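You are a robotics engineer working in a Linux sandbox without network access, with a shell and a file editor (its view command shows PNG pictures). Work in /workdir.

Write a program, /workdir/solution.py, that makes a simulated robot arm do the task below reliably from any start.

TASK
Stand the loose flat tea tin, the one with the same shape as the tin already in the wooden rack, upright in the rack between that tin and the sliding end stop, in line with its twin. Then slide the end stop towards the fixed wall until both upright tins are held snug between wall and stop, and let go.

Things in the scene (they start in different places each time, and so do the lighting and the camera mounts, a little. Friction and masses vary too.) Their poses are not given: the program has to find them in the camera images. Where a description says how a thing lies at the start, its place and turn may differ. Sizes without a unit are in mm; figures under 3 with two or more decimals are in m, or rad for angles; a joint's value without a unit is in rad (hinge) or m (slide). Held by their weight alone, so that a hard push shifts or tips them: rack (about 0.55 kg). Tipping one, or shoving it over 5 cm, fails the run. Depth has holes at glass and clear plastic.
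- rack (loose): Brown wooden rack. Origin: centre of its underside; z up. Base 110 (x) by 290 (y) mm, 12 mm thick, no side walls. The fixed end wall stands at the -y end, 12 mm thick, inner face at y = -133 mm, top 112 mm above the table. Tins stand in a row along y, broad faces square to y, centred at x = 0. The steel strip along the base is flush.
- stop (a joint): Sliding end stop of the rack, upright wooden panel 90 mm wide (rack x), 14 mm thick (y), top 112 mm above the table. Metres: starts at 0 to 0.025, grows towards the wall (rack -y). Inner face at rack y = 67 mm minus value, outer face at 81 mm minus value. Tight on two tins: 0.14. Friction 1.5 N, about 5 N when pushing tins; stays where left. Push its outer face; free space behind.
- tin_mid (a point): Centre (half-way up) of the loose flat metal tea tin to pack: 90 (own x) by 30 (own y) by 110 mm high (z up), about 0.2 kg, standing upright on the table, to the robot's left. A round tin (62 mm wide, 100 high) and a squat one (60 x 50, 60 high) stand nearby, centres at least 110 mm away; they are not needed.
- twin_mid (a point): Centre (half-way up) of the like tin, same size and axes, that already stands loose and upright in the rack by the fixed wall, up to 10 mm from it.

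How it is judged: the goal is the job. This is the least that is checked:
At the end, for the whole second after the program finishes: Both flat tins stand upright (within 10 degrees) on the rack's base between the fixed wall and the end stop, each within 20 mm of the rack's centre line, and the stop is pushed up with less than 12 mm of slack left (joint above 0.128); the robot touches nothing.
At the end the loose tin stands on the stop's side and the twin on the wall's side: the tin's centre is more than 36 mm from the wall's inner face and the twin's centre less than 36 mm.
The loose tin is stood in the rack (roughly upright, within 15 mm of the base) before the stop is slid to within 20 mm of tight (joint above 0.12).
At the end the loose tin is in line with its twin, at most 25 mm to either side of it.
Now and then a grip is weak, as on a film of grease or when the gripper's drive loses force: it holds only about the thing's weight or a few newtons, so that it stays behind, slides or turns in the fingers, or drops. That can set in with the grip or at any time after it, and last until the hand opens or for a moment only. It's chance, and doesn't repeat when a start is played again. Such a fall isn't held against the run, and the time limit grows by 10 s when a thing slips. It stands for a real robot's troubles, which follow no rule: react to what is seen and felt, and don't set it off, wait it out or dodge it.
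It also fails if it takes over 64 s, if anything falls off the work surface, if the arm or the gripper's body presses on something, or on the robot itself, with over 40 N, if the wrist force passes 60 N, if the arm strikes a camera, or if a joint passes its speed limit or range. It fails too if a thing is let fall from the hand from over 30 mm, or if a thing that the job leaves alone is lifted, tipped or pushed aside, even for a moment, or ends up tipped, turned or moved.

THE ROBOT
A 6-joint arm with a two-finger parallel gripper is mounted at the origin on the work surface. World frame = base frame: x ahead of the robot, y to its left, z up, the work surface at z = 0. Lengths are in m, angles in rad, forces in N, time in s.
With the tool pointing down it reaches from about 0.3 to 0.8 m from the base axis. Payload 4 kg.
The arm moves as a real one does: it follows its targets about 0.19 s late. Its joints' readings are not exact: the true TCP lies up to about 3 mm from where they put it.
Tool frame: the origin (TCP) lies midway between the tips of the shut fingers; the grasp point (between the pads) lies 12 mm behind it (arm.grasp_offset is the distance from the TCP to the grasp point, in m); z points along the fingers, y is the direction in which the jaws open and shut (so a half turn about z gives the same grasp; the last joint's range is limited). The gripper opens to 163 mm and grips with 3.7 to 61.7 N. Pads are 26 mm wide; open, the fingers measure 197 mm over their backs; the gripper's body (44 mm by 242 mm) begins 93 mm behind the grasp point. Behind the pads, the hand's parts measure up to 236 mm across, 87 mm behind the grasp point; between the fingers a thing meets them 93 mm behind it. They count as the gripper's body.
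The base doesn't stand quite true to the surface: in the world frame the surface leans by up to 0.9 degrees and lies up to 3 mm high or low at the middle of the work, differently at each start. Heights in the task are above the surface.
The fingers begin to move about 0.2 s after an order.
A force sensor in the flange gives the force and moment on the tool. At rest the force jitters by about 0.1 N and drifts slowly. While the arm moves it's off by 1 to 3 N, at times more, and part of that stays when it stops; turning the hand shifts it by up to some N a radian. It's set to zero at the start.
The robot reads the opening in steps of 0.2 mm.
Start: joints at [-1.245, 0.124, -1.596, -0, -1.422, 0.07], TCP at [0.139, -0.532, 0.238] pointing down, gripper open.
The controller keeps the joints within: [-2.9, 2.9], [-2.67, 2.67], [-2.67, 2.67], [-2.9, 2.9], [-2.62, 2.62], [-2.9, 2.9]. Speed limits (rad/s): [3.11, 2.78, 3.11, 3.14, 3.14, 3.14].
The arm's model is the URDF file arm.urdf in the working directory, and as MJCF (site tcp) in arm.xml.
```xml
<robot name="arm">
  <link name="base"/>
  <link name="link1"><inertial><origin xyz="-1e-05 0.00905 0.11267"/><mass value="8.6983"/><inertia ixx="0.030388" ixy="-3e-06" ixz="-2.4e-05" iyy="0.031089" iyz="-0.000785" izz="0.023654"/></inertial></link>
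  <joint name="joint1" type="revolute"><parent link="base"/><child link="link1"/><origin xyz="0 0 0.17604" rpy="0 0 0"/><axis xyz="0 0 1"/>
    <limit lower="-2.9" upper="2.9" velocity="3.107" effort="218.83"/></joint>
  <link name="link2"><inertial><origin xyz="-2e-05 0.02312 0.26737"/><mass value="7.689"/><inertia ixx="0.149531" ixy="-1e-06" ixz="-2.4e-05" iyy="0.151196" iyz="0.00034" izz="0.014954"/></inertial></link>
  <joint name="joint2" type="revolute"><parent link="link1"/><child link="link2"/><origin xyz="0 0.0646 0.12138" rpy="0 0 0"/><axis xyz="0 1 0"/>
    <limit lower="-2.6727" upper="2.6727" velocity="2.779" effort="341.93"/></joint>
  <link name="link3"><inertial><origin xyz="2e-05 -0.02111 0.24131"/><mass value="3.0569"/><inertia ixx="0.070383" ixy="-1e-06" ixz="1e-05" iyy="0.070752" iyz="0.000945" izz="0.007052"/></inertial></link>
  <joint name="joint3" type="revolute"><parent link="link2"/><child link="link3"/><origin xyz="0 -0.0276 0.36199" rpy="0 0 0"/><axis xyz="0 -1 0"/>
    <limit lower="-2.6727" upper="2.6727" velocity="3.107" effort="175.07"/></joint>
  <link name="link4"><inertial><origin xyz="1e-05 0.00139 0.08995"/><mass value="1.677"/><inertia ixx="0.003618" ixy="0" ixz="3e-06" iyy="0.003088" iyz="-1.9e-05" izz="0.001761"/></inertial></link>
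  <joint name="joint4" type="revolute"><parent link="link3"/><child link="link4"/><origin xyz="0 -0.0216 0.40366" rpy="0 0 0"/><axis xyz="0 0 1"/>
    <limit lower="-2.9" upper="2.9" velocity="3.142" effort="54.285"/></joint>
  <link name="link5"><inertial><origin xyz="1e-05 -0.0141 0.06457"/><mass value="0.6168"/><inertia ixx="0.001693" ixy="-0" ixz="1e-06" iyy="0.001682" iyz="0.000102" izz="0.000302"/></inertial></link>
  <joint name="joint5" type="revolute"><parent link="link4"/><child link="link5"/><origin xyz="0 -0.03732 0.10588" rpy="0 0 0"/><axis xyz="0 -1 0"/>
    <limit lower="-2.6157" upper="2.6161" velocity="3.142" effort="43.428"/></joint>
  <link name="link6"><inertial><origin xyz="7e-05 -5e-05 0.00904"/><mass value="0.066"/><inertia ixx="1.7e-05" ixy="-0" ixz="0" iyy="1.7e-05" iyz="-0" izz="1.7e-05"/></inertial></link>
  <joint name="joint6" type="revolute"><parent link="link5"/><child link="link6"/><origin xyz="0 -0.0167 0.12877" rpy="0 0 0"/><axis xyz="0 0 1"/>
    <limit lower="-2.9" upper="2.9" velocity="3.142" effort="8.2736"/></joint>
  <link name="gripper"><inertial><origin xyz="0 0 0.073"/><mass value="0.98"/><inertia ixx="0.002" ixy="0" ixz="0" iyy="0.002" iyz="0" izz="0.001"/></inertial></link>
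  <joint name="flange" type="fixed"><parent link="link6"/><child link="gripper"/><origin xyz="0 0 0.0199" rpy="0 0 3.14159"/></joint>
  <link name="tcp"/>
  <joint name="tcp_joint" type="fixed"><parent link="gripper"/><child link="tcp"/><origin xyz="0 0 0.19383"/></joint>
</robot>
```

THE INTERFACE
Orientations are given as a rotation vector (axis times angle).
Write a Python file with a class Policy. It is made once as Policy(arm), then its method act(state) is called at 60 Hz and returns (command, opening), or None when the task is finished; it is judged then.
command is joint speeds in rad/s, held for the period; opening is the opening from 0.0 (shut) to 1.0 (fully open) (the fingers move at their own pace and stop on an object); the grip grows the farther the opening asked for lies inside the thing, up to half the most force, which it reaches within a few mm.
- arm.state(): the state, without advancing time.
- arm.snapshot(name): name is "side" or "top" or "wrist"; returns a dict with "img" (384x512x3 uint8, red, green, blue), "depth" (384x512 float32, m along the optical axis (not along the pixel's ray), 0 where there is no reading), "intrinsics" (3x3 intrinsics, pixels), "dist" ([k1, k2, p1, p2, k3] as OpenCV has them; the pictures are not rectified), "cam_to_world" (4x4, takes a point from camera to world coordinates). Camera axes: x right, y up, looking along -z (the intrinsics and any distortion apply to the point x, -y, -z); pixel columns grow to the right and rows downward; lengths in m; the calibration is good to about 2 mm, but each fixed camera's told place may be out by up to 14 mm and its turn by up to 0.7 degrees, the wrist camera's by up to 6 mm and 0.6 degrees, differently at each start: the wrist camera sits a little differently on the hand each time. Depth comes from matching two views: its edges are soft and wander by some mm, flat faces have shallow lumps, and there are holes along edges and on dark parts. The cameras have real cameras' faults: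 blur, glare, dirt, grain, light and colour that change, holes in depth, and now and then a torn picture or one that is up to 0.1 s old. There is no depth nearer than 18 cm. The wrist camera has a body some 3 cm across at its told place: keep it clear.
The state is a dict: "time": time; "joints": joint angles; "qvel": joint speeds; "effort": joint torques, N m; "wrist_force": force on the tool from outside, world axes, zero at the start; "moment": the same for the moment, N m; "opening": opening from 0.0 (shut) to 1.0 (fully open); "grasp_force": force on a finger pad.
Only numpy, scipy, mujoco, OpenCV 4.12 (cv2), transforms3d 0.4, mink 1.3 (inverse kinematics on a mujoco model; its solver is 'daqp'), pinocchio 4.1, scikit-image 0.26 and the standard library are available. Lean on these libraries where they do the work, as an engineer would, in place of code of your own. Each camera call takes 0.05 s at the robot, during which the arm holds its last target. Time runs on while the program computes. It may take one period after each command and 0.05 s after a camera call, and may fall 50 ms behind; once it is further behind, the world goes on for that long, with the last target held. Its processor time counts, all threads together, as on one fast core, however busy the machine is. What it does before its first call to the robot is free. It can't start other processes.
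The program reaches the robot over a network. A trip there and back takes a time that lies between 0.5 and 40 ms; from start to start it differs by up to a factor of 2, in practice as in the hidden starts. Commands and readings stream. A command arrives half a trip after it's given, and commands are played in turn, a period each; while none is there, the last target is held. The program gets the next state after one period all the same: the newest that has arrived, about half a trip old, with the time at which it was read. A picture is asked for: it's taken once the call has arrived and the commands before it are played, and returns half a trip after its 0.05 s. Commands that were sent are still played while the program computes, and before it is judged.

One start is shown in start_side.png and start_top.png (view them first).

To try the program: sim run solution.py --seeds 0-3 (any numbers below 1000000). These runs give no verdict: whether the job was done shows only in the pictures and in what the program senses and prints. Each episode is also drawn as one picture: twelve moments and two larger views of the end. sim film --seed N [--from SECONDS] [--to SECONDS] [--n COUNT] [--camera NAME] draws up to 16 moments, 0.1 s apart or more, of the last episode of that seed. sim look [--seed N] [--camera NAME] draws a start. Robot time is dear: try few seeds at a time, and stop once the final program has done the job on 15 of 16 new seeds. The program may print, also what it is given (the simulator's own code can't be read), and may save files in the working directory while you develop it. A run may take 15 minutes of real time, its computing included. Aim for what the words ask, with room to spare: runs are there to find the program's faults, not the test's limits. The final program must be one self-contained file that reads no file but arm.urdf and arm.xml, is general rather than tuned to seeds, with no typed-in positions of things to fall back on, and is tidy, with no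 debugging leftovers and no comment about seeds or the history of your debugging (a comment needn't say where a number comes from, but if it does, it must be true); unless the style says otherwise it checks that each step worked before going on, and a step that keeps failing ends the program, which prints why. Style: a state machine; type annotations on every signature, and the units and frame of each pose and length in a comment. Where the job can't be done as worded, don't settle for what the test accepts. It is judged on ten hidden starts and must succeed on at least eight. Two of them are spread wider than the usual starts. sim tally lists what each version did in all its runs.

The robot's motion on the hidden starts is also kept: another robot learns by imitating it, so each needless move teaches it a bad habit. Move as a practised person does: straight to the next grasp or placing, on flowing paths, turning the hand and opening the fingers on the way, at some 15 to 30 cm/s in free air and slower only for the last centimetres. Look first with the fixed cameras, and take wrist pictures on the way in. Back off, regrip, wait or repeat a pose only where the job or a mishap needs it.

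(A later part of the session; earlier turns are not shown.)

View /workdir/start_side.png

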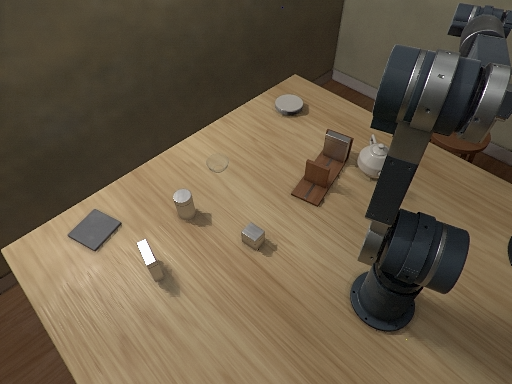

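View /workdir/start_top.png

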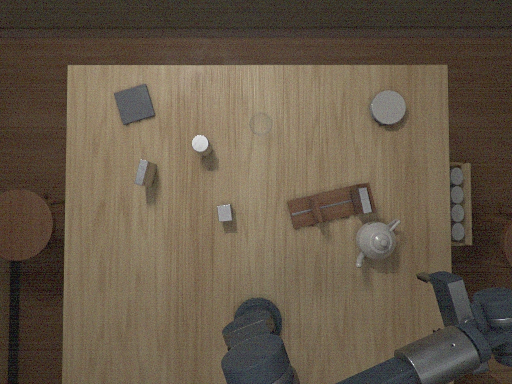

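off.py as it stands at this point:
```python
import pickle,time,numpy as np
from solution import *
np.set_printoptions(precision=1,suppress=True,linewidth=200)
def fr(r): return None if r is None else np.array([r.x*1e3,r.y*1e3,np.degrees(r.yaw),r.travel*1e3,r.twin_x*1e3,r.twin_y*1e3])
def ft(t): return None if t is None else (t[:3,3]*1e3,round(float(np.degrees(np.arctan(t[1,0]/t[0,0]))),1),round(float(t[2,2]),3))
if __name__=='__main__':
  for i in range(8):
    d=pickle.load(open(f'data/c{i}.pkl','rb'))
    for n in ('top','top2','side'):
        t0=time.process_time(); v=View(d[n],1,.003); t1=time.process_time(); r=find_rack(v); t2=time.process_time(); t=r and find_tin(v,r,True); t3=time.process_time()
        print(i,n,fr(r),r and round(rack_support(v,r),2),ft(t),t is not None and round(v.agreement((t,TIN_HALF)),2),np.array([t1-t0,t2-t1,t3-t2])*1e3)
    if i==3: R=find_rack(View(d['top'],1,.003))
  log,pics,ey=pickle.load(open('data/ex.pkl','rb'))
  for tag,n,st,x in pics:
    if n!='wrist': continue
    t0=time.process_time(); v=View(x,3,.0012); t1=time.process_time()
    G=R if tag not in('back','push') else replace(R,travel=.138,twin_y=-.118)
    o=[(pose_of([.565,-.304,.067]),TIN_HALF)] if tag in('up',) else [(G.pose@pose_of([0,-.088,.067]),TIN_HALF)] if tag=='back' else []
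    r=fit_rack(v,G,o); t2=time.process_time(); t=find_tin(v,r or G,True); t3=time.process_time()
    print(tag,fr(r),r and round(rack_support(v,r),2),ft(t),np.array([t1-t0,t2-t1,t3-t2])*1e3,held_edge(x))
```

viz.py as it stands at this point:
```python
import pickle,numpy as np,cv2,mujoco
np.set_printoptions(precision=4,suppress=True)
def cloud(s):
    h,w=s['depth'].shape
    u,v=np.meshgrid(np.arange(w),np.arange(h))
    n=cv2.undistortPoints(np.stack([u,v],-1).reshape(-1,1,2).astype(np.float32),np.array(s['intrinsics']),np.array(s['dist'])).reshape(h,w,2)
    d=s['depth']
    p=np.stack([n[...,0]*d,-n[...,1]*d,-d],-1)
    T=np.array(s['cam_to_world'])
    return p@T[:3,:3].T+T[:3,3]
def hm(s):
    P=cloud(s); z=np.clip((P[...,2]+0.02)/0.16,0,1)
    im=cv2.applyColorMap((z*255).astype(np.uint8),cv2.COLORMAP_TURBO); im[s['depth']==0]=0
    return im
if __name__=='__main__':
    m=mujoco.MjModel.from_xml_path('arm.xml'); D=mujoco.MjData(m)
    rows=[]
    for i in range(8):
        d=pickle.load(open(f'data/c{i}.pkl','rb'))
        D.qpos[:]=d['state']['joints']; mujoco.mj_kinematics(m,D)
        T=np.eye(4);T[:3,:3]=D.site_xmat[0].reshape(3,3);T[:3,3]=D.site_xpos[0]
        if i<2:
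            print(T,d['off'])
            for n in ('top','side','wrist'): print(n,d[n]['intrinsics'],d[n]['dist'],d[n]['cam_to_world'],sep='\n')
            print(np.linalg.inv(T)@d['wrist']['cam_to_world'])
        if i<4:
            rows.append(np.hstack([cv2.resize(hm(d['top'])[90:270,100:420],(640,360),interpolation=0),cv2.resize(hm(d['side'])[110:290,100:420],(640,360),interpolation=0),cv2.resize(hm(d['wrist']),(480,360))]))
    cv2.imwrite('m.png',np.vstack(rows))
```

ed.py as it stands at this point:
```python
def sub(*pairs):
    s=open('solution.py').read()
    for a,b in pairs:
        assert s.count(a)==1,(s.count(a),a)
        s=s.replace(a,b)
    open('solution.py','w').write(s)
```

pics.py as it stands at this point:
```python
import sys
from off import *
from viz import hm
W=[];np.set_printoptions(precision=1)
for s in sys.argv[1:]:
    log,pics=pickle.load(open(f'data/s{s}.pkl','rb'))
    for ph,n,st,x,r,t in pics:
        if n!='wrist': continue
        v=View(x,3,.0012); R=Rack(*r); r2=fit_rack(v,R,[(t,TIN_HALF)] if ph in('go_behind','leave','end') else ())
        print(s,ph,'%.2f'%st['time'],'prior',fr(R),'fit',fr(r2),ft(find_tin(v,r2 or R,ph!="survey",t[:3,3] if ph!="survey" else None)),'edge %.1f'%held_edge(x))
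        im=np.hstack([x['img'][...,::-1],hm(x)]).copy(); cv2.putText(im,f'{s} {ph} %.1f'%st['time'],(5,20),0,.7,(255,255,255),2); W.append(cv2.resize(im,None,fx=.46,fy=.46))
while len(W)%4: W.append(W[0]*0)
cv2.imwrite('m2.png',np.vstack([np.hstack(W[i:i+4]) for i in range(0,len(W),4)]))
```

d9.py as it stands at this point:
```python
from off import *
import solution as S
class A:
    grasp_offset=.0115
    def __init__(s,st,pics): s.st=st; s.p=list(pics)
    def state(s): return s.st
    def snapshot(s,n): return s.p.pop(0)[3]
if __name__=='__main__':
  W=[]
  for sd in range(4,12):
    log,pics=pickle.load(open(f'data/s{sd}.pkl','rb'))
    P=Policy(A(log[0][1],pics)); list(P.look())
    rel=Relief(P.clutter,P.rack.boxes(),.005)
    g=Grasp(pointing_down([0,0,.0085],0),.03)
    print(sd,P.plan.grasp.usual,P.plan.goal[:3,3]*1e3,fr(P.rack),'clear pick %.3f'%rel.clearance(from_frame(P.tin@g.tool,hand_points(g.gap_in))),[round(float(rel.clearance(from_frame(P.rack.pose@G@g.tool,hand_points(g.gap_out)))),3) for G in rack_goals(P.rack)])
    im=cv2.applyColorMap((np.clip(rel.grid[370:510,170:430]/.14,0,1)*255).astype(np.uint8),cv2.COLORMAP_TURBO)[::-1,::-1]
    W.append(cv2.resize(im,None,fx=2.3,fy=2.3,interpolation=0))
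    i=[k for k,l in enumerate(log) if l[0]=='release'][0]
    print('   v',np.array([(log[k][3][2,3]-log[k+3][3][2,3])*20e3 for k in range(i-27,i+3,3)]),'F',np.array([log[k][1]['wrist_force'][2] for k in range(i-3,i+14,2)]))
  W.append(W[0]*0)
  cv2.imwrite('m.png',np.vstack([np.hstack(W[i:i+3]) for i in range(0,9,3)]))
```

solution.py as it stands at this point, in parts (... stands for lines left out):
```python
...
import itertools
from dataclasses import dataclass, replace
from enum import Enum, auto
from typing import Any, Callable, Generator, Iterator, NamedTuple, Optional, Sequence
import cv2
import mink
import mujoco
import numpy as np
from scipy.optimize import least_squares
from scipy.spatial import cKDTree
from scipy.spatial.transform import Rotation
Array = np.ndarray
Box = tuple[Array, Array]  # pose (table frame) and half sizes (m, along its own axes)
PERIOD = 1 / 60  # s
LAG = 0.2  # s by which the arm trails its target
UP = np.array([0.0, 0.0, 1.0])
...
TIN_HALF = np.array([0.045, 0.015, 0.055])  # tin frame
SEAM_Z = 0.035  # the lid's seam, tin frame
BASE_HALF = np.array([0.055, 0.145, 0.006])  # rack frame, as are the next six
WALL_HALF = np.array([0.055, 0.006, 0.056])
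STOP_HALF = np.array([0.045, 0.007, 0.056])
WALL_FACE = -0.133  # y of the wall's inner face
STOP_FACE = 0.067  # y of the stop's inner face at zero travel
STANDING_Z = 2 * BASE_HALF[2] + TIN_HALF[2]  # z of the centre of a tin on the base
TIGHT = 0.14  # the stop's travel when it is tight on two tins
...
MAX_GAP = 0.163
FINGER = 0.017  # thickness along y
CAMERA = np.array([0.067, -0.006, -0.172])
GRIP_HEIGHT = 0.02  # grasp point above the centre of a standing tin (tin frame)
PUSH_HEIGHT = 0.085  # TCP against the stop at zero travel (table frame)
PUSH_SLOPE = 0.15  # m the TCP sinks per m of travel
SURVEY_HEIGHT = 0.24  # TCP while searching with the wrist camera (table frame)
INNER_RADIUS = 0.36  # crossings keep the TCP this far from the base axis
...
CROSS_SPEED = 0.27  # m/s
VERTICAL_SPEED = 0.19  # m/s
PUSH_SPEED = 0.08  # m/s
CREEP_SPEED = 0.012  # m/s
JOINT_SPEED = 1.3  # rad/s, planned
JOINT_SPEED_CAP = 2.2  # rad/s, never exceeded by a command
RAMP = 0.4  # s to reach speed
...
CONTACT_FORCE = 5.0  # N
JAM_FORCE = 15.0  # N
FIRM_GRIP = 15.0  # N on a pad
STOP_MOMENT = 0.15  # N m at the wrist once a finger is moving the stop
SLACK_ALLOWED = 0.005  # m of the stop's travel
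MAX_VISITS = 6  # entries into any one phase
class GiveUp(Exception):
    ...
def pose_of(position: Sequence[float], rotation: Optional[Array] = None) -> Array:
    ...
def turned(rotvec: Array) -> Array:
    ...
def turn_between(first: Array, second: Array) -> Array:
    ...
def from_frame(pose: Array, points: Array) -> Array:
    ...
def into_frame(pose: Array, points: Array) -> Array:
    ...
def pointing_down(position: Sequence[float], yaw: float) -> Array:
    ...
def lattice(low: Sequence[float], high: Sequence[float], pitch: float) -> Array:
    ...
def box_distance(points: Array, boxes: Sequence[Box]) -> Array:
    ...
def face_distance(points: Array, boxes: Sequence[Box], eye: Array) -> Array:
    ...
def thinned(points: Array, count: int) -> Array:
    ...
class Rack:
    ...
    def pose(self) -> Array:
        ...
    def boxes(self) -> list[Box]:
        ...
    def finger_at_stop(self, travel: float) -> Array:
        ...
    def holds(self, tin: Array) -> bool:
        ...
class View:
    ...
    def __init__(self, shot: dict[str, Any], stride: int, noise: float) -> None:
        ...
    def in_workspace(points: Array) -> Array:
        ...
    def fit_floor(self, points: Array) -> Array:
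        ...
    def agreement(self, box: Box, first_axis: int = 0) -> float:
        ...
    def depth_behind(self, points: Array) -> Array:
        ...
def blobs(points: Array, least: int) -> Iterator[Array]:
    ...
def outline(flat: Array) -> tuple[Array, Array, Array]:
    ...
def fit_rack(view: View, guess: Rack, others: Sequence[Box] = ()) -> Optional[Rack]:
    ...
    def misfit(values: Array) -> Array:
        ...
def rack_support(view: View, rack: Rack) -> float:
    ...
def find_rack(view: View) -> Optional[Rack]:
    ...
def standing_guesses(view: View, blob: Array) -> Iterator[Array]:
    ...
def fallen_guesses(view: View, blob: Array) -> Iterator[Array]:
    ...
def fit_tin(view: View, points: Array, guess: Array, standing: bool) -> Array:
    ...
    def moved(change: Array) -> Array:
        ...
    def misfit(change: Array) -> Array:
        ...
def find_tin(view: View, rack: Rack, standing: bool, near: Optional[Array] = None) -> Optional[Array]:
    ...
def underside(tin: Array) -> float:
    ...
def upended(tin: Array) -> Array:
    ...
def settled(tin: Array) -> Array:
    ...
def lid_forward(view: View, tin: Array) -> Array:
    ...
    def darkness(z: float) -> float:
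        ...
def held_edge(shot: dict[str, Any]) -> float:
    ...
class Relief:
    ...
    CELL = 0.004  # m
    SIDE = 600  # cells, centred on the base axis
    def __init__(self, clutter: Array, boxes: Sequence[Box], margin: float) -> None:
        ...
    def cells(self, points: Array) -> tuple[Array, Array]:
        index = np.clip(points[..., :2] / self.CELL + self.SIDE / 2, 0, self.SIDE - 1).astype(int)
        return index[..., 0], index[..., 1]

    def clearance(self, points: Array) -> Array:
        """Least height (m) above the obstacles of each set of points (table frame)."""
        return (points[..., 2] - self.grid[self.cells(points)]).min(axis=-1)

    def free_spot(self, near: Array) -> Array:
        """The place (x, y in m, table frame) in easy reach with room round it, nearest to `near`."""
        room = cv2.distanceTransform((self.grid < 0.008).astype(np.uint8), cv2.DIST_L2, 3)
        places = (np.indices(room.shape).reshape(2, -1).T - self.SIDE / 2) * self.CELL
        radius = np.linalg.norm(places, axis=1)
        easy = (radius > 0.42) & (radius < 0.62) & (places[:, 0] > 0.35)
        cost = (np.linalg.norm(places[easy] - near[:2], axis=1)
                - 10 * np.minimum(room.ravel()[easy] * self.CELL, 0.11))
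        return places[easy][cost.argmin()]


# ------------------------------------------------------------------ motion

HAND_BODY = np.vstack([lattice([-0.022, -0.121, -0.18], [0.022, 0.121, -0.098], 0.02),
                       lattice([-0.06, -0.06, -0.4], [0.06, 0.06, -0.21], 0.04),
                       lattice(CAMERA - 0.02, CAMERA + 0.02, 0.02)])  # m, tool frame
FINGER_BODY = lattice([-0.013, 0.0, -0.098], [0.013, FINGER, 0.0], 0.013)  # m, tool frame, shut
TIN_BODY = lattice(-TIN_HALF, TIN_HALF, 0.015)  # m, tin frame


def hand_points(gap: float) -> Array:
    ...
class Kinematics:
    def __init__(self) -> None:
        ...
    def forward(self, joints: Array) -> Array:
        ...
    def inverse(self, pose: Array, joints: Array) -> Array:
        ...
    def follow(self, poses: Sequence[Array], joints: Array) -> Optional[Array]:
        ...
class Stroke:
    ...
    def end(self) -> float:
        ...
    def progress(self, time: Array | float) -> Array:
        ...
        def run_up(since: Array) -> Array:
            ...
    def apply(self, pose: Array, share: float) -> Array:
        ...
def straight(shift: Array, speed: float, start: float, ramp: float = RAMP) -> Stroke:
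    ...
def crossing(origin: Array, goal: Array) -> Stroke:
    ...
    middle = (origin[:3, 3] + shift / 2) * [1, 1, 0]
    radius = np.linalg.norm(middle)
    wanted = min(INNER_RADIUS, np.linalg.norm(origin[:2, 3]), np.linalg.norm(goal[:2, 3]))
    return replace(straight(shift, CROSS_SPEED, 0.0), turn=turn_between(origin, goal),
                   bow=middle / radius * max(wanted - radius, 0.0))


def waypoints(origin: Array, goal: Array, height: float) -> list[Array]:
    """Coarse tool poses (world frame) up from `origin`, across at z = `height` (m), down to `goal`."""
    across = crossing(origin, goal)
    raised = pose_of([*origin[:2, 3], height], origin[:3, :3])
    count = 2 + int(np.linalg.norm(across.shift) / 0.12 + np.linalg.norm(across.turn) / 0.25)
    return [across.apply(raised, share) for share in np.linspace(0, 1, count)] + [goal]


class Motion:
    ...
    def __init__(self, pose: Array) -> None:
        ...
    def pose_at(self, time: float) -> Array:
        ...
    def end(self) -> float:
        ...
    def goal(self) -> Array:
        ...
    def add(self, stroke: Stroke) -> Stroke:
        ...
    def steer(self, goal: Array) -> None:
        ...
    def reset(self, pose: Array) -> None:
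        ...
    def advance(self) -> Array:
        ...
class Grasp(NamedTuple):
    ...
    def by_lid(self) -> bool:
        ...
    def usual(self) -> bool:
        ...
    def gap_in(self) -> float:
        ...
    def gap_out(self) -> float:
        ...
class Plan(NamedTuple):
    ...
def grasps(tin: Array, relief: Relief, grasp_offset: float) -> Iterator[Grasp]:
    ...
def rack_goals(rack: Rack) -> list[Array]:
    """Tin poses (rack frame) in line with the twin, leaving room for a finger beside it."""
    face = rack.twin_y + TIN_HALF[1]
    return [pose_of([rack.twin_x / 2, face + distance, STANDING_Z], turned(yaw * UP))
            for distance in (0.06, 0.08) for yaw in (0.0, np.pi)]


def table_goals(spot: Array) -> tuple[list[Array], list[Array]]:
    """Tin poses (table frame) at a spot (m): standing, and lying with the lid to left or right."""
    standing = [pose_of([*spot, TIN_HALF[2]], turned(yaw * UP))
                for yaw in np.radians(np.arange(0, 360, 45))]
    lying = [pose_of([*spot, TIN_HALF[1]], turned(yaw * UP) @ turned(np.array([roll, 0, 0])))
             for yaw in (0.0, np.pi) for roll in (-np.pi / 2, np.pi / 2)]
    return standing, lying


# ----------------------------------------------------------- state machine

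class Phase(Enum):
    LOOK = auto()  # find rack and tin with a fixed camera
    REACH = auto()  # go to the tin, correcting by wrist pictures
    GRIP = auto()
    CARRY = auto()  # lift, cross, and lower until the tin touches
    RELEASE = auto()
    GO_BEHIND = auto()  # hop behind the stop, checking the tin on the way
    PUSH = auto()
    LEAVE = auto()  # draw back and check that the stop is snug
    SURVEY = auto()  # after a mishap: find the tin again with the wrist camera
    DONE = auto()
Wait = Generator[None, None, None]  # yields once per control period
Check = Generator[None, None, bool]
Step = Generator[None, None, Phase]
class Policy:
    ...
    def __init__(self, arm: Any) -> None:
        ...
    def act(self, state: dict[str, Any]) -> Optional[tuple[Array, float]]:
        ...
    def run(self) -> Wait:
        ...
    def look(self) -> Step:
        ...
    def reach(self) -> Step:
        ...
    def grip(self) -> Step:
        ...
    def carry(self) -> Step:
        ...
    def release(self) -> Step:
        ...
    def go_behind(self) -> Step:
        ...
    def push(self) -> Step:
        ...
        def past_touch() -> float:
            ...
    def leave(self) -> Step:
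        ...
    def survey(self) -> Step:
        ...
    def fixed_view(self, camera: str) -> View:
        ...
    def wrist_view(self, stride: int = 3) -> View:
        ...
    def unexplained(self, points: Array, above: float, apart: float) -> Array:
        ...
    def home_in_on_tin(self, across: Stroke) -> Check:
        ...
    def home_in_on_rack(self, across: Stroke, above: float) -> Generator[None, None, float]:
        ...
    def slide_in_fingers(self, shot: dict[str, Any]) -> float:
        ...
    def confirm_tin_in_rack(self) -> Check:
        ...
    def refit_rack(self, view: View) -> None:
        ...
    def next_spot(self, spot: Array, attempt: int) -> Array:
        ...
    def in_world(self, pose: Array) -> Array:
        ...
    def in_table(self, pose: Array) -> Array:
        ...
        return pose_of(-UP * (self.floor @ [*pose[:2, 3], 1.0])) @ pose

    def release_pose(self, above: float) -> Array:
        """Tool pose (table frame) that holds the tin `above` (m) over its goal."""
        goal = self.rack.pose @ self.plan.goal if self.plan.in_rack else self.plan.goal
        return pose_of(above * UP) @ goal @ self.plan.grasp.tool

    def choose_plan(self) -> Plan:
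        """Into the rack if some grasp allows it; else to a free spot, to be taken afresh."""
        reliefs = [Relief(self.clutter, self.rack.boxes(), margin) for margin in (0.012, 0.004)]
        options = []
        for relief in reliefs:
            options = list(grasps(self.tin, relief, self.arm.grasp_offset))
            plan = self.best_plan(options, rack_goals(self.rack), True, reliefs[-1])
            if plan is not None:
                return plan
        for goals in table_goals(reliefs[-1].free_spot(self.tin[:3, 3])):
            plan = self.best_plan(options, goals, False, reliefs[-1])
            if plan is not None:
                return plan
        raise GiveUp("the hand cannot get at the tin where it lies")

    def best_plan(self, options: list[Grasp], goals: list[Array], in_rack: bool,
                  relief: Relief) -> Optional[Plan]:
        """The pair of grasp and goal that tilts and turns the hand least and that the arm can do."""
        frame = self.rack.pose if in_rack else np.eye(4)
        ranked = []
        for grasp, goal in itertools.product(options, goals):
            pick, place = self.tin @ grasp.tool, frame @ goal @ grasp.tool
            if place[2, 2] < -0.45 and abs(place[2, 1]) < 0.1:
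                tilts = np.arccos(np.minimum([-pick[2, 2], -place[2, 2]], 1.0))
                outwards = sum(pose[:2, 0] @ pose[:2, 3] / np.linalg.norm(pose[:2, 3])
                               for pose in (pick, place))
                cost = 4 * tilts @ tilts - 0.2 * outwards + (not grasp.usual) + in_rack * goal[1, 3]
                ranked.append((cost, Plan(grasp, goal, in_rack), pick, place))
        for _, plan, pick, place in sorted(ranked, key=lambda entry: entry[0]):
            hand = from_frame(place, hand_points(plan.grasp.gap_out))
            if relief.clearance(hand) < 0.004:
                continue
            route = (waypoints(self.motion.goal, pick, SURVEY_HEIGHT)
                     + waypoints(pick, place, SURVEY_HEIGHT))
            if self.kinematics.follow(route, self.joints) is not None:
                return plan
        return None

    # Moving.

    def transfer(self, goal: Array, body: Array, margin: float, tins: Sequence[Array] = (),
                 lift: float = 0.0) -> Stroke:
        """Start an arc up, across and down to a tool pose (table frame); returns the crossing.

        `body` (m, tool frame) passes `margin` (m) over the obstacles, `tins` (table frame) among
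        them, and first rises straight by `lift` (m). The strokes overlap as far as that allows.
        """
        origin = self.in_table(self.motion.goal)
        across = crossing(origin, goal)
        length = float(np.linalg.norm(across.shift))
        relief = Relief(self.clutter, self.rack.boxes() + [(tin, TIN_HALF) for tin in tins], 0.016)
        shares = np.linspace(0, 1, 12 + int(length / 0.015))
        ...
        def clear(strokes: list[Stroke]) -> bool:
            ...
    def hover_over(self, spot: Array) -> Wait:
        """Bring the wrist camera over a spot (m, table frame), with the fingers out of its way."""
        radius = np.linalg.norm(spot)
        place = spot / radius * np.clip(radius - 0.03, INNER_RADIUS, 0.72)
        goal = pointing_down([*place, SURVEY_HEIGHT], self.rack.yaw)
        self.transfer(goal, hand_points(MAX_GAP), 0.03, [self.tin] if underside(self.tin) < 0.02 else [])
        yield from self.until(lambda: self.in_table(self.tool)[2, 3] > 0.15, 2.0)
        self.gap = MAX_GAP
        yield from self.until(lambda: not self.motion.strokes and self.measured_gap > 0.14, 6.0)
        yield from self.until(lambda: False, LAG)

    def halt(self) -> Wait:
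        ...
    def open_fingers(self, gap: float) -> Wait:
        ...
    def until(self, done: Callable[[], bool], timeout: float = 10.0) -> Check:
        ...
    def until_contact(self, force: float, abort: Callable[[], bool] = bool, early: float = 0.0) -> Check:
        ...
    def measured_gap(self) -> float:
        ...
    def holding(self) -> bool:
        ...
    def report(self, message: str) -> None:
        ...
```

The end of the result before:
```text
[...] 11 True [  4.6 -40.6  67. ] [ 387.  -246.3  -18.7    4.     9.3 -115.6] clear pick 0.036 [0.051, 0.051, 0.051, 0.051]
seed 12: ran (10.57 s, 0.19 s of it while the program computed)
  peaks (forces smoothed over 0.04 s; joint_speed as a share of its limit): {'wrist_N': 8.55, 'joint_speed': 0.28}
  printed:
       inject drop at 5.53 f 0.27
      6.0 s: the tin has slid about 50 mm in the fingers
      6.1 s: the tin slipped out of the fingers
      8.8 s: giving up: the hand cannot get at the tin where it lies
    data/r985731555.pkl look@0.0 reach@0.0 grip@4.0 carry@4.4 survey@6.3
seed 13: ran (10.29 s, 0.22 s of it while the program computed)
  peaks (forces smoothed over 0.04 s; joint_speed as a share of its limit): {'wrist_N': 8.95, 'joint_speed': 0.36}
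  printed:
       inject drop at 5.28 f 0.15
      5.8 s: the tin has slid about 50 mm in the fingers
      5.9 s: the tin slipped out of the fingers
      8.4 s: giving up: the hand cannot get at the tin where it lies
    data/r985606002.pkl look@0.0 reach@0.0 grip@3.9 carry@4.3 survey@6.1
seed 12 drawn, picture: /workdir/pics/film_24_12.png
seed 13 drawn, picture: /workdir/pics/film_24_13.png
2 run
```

```bash
cd /workdir; cat > sv.py <<'E'
import sys
from off import *
from viz import hm
from d9 import A
def proj(v,P):
    w=P-np.outer(P[:,2],[*v.floor[:2],0]); w[:,2]+=P[:,:2]@v.floor[:2]+v.floor[2]
    L=into_frame(v.shot['cam_to_world'],w)*[1,-1,-1]
    return cv2.projectPoints(L,np.zeros(3),np.zeros(3),v.shot['intrinsics'],np.asarray(v.shot['dist']))[0].reshape(-1,2)
def box(im,v,pose,h,c):
    C=np.array(list(itertools.product((-1,1),repeat=3))); U=proj(v,from_frame(pose,C*h)).astype(int)
    for i in range(8):
        for j in range(i):
            if abs(C[i]-C[j]).sum()==2: cv2.line(im,tuple(U[i].tolist()),tuple(U[j].tolist()),c)
if __name__=='__main__':
  W=[]; np.set_printoptions(precision=2)
  for s in sys.argv[1:]:
    log,pics=pickle.load(open(f'data/s{s}.pkl','rb'))
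    for ph,n,st,x,r,t in pics:
        if n!='wrist' or ph not in('survey','end'): continue
        v=View(x,1,.0012); R=Rack(*r); r2=fit_rack(v,R); sup=r2 and rack_support(v,r2)
        if r2 and sup>.5: R=r2
        T=find_tin(v,R,False)
        d=hm(x); rgb=x['img'][...,::-1].copy()
        for b in R.boxes(): box(d,v,*b,(255,255,255))
        if T is not None:
            if T[2,2]<.95: T=lid_forward(v,T)
            box(d,v,T,TIN_HALF,(255,0,255)); u=proj(v,from_frame(T,np.array([[0,0,.068]])))[0].astype(int); cv2.circle(rgb,tuple(u.tolist()),3,(255,0,255),-1)
        print(s,ph,'%.1f'%st['time'],fr(R),sup,None if T is None else (T[:3,3]*1e3,T[:3,2],T[:3,1],round(underside(T),4),round(v.agreement((T,TIN_HALF)),2)))
        im=np.hstack([rgb,d]); cv2.putText(im,f'{s} {ph} %.1f'%st['time'],(5,20),0,.7,(255,255,255),2); W.append(cv2.resize(im,None,fx=.9,fy=.9) if len(sys.argv)<4 else cv2.resize(im,None,fx=.62,fy=.62,interpolation=cv2.INTER_AREA))
  n=2 if len(sys.argv)<4 else 3
  while len(W)%n: W.append(W[0]*0)
  cv2.imwrite('m2.png',np.vstack([np.hstack(W[i:i+n]) for i in range(0,len(W),n)]))
E
python sv.py 12 13
```

View /workdir/m2.png

```text
12 survey 7.4 [ 434.33 -100.33  -10.33    8.09   -2.02 -111.68] 1.0 None
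12 survey 8.8 [ 434.33 -100.33  -10.33    8.09   -2.02 -111.68] 0.0 (array([ 673.8 , -135.26,   45.09]), array([ 0.92, -0.4 , -0.  ]), array([0.4 , 0.92, 0.  ]), 0.0001, 1.0)
12 end 9.2 [ 434.33 -100.33  -10.33    8.09   -2.02 -111.68] 0.0 (array([ 673.05, -134.74,   45.04]), array([ 0.91, -0.41, -0.  ]), array([0.41, 0.91, 0.  ]), 0.0, 1.0)
13 survey 7.2 [ 694.95 -103.2    -8.15    2.55    0.56 -113.02] 1.0 (array([499.61,  21.53,  45.05]), array([-0.86,  0.51,  0.  ]), array([-0.51, -0.86, -0.  ]), 0.0001, 1.0)
13 survey 8.4 [ 694.95 -103.2    -8.15    2.55    0.56 -113.02] None (array([498.36,  19.94,  45.14]), array([-0.86,  0.51, -0.  ]), array([0.51, 0.86, 0.  ]), 0.0001, 1.0)
13 end 8.9 [ 694.95 -103.2    -8.15    2.55    0.56 -113.02] None (array([498.84,  21.09,  45.13]), array([-0.87,  0.5 ,  0.  ]), array([-0.5 , -0.87,  0.  ]), 0.0001, 1.0)
```

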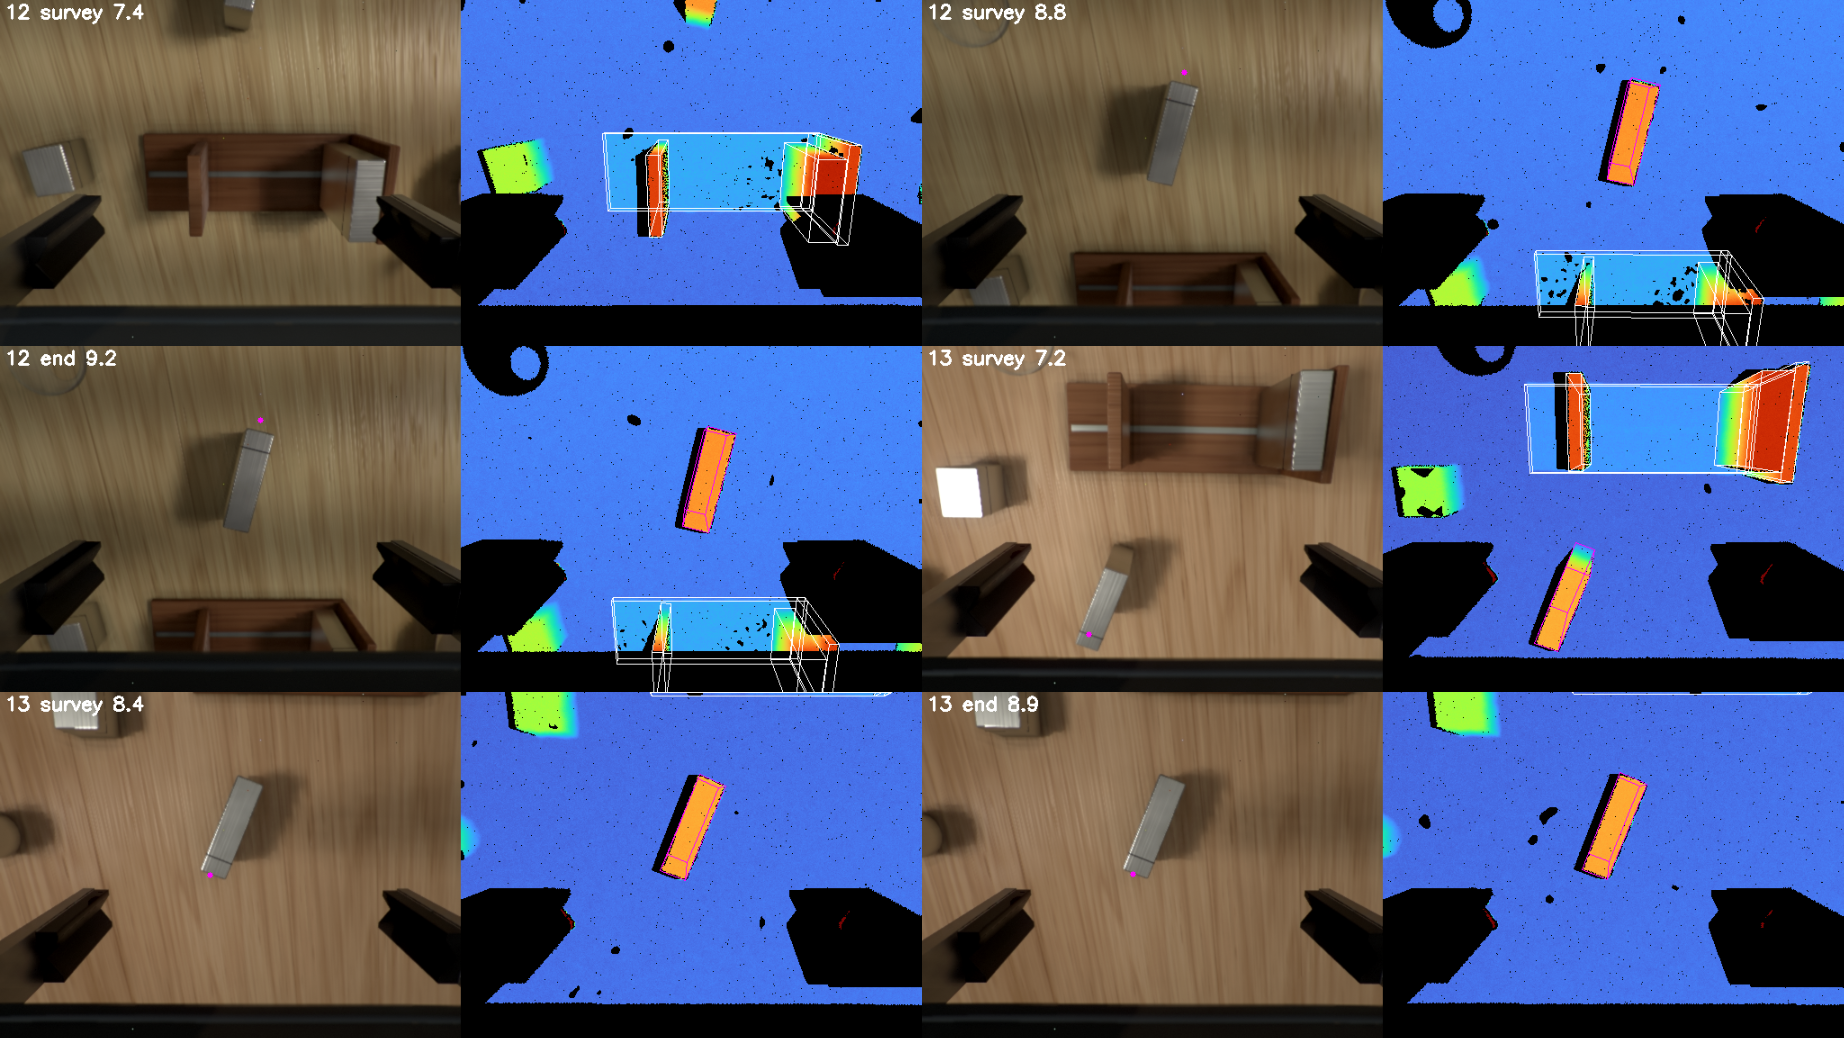

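```bash
cd /workdir; python - <<'E'
from ed import sub
s=open('solution.py').read()
a=s.index('    def choose_plan('); b=s.index('    # Moving.')
c=s.index('    def free_spot('); d=s.index('# ------------------------------------------------------------------ motion')
e=s.index('def table_goals('); f=s.index('# ----------------------------------------------------------- state')
sub((s[a:b],'''    def choose_plan(self) -> Plan:
        """Into the rack if some grasp allows it; else to a free spot, to be taken afresh."""
        roomy, tight = (Relief(self.clutter, self.rack.boxes(), margin) for margin in (0.012, 0.004))
        for relief in (roomy, tight):
            options = list(grasps(self.tin, relief, self.arm.grasp_offset))
            plan = self.best_plan(options, rack_goals(self.rack), True, tight)
            if plan is None and self.tin[2, 2] < 0.95:
                spots = roomy.free_spots(self.tin[:2, 3])
                plan = (self.best_plan(options, standing_goals(spots), False, roomy)
                        or self.best_plan(options, lying_goals(spots), False, roomy))
            if plan is not None:
                return plan
        raise GiveUp("the hand cannot get at the tin where it lies")

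    def best_plan(self, options: list[Grasp], goals: list[Array], in_rack: bool,
                  relief: Relief) -> Optional[Plan]:
        """The pair of grasp and goal that tilts and turns the hand least and that the arm can do."""
        frame = self.rack.pose if in_rack else np.eye(4)
        ranked = []
        for (index, grasp), goal in itertools.product(enumerate(options), goals):
            pick, place = self.tin @ grasp.tool, frame @ goal @ grasp.tool
            if place[2, 2] < -0.25 and abs(place[2, 1]) < 0.1:
                cost = (awkwardness(pick) + awkwardness(place) + (not grasp.usual)
                        + np.linalg.norm(place[:2, 3] - (frame if in_rack else pick)[:2, 3]) * (not in_rack)
                        + in_rack * goal[1, 3])
                ranked.append((cost, index, goal, pick, place))
        arrivals: dict[int, Optional[Array]] = {}  # the joints on the way to each grasp
        for _, index, goal, pick, place in sorted(ranked, key=lambda entry: entry[0]):
            grasp = options[index]
            if relief.clearance(from_frame(place, hand_points(grasp.gap_out))) < 0.004:
                continue
            if index not in arrivals:
                arrivals[index] = self.kinematics.follow(waypoints(self.motion.goal, pick), self.joints)
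            if arrivals[index] is None:
                continue
            onwards = waypoints(pick, place) + waypoints(place, self.survey_pose(place[:2, 3]))
            if self.kinematics.follow(onwards, arrivals[index][-1]) is not None:
                return Plan(grasp, goal, in_rack)
        return None

    def survey_pose(self, spot: Array) -> Array:
        """Tool pose (table frame) that puts the wrist camera over a spot (m, table frame)."""
        radius = np.linalg.norm(spot)
        place = spot / radius * np.clip(radius - 0.03, INNER_RADIUS, 0.7)
        return pointing_down([*place, SURVEY_HEIGHT], self.rack.yaw)

'''),
('''                        + np.linalg.norm(place[:2, 3] - (frame if in_rack else pick)[:2, 3]) * (not in_rack)
                        + in_rack * goal[1, 3])''','''                        + (goal[1, 3] if in_rack else np.linalg.norm(place[:2, 3] - pick[:2, 3])))'''),
(s[c:d],'''    def free_spots(self, near: Array) -> list[Array]:
        """Three places (x, y in m, table frame) in easy reach, with room round them, close to `near`."""
        room = cv2.distanceTransform((self.grid < 0.008).astype(np.uint8), cv2.DIST_L2, 3)
        radius, bearing = np.meshgrid(np.linspace(0.44, 0.6, 9), np.linspace(-0.9, 0.9, 41))
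        places = np.dstack([radius * np.cos(bearing), radius * np.sin(bearing)]).reshape(-1, 2)
        cost = (np.linalg.norm(places - near, axis=1)
                - 10 * np.minimum(room[self.cells(places)] * self.CELL, 0.09))
        spots = []
        for _ in range(3):
            spots.append(places[cost.argmin()])
            cost[np.linalg.norm(places - spots[-1], axis=1) < 0.1] = np.inf
        return spots


'''),
(s[e:f],'''def standing_goals(spots: list[Array]) -> list[Array]:
    """Tin poses (table frame), upright at the spots (m)."""
    return [pose_of([*spot, TIN_HALF[2]], turned(yaw * UP))
            for spot in spots for yaw in np.radians(np.arange(0, 360, 45))]


def lying_goals(spots: list[Array]) -> list[Array]:
    """Tin poses (table frame) on any side at the spots (m), the lid to the robot's left or right."""
    goals = []
    for spot, side, roll in itertools.product(spots, (1, -1), np.radians([0, 90, 180, 270])):
        rotation = (turned(np.arctan2(spot[1], spot[0]) * UP)
                    @ turned(np.array([side * np.pi / 2, 0, 0])) @ turned(roll * UP))
        goals.append(pose_of([*spot, np.abs(rotation[2]) @ TIN_HALF], rotation))
    return goals


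def awkwardness(tool: Array) -> float:
    """Cost of a tool pose (table frame): least with the fingers down and the camera outermost."""
    outwards = tool[:2, 3] / np.linalg.norm(tool[:2, 3])
    tilt = np.arccos(min(-tool[2, 2], 1.0))
    return float(4 * tilt ** 2 + 2 * (tool[:2, 2] @ outwards) ** 2 - 0.2 * tool[:2, 0] @ outwards)


'''),
("def waypoints(origin: Array, goal: Array, height: float)","def waypoints(origin: Array, goal: Array, height: float = SURVEY_HEIGHT)"),
('''        radius = np.linalg.norm(spot)
        place = spot / radius * np.clip(radius - 0.03, INNER_RADIUS, 0.72)
        goal = pointing_down([*place, SURVEY_HEIGHT], self.rack.yaw)
        self.transfer(goal, hand_points(MAX_GAP), 0.03, [self.tin] if underside(self.tin) < 0.02 else [])
''','''        resting = [self.tin] if underside(self.tin) < 0.02 else []
        self.transfer(self.survey_pose(spot), hand_points(MAX_GAP), 0.03, resting)
'''),
('''                       lattice([-0.06, -0.06, -0.4], [0.06, 0.06, -0.21], 0.04),
''','''                       lattice([-0.05, -0.05, -0.28], [0.05, 0.05, -0.19], 0.035),
                       lattice([-0.09, -0.09, -0.42], [0.09, 0.09, -0.28], 0.045),
'''),
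)
E
cat > tp.py <<'E'
import sys,collections
from d9 import *
rng=np.random.default_rng(int(sys.argv[1])); res=collections.Counter(); TT=[]
for it in range(int(sys.argv[2])):
    sd=rng.choice([0,1,2,3,4,5,6,7,8,9,10,11,12,13]); log,pics=pickle.load(open(f'data/s{sd}.pkl','rb'))
    P=Policy(A(log[0][1],pics)); list(P.look())
    while 1:
        kind=rng.choice(['flat','side','inrack'],p=[.5,.35,.15])
        xy=P.tin[:2,3]+(P.rack.pose[:2,3]-P.tin[:2,3])*rng.uniform(0,1.1)+rng.normal(0,.06,2)
        R=turned(rng.uniform(0,7)*UP)@turned(np.array([np.pi/2,0,0]))@turned((kind=='side')*np.pi/2*UP); z=abs(R[2])@TIN_HALF
        if kind=='inrack':
            a=rng.choice([np.pi/2,-np.pi/2]); R=turned((P.rack.yaw+rng.normal(0,.2))*UP)@turned(np.array([a,0,0])); z=.027
            xy=from_frame(P.rack.pose,np.array([rng.normal(0,.01),rng.uniform(-.04,.01),0]))[:2]
        T=pose_of([*xy,z],R)
        if Relief(P.clutter[P.clutter[:,2]>.03],P.rack.boxes(),0).clearance(from_frame(T,lattice(-TIN_HALF,TIN_HALF,.005)))>-.002 and .3<np.linalg.norm(xy)<.8: break
    P.tin=T; steps=[]
    for k in range(4):
        H=P.survey_pose(P.tin[:2,3]); q=P.kinematics.follow(waypoints(P.kinematics.forward(log[0][1]['joints']),H),log[0][1]['joints'])
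        P.joints=q[-1]; P.motion.reset(H); t0=time.process_time()
        try: pl=P.choose_plan()
        except GiveUp: steps.append('FAIL'); TT.append(time.process_time()-t0); break
        TT.append(time.process_time()-t0)
        steps.append(('rack' if pl.in_rack else 'stand' if pl.goal[2,2]>.9 else 'lay')+'%d'%round(np.degrees(np.arccos(-pl.grasp.tool[2,2]))))
        if pl.in_rack: break
        P.tin=pl.goal
    res[(str(kind),*steps)]+=1
    if 'FAIL' in steps or len(steps)>3: print(sd,kind,steps,T[:3,3]*1e3,T[:3,2],into_frame(P.rack.pose,T[:3,3])*1e3)
for k in sorted(res): print(k,res[k])
print('time',np.percentile(TT,[50,90,100]))
E
OMP_NUM_THREADS=1 python tp.py 0 150
```

```text
3 side ['FAIL'] [570.5 167.4  45. ] [-0.2  1.   0. ] [ 26.7 440.9  45. ]
10 flat ['FAIL'] [505.5  58.4  15. ] [1.  0.1 0. ] [-112.4  197.1   15. ]
1 flat ['FAIL'] [633.9 -98.3  15. ] [ 0.6 -0.8  0. ] [129.8  75.5  15. ]
9 side ['FAIL'] [598.7 229.4  45. ] [ 1.  -0.1  0. ] [133.  373.1  45. ]
3 side ['FAIL'] [486.5 203.8  45. ] [ 0.4 -0.9  0. ] [-55.5 481.1  45. ]
10 flat ['FAIL'] [447. -50.  15.] [ 0.1 -1.   0. ] [-143.    77.8   15. ]
10 flat ['lay120', 'lay90', 'lay90', 'lay90'] [412.6 -29.9  15. ] [-0.7  0.7  0. ] [-181.2   89.    15. ]
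('flat', 'FAIL') 3
('flat', 'lay105', 'rack30') 1
('flat', 'lay105', 'rack60') 1
('flat', 'lay105', 'stand60', 'rack0') 1
('flat', 'lay120', 'lay90', 'lay90', 'lay90') 1
('flat', 'lay120', 'rack45') 2
('flat', 'lay120', 'rack60') 1
('flat', 'lay135', 'stand45', 'rack0') 1
('flat', 'lay90', 'rack45') 7
('flat', 'lay90', 'stand45', 'rack0') 1
('flat', 'lay90', 'stand60', 'rack0') 3
('flat', 'lay90', 'stand75', 'rack0') 2
('flat', 'rack30') 1
('flat', 'rack45') 22
('flat', 'rack60') 11
('flat', 'rack75') 1
('flat', 'stand45', 'rack0') 3
('flat', 'stand60', 'rack0') 4
('flat', 'stand75', 'rack0') 11
('inrack', 'lay90', 'rack60') 1
('inrack', 'lay90', 'stand60', 'rack0') 1
('inrack', 'stand60', 'rack0') 14
('inrack', 'stand75', 'rack0') 4
('side', 'FAIL') 3
('side', 'lay105', 'rack45') 1
('side', 'lay90', 'rack45') 3
('side', 'lay90', 'rack60') 1
('side', 'rack30') 5
('side', 'rack45') 16
('side', 'rack60') 6
('side', 'rack75') 4
('side', 'stand45', 'rack0') 3
('side', 'stand60', 'rack0') 6
('side', 'stand75', 'rack0') 5
time [0.  0.  0.1]
```

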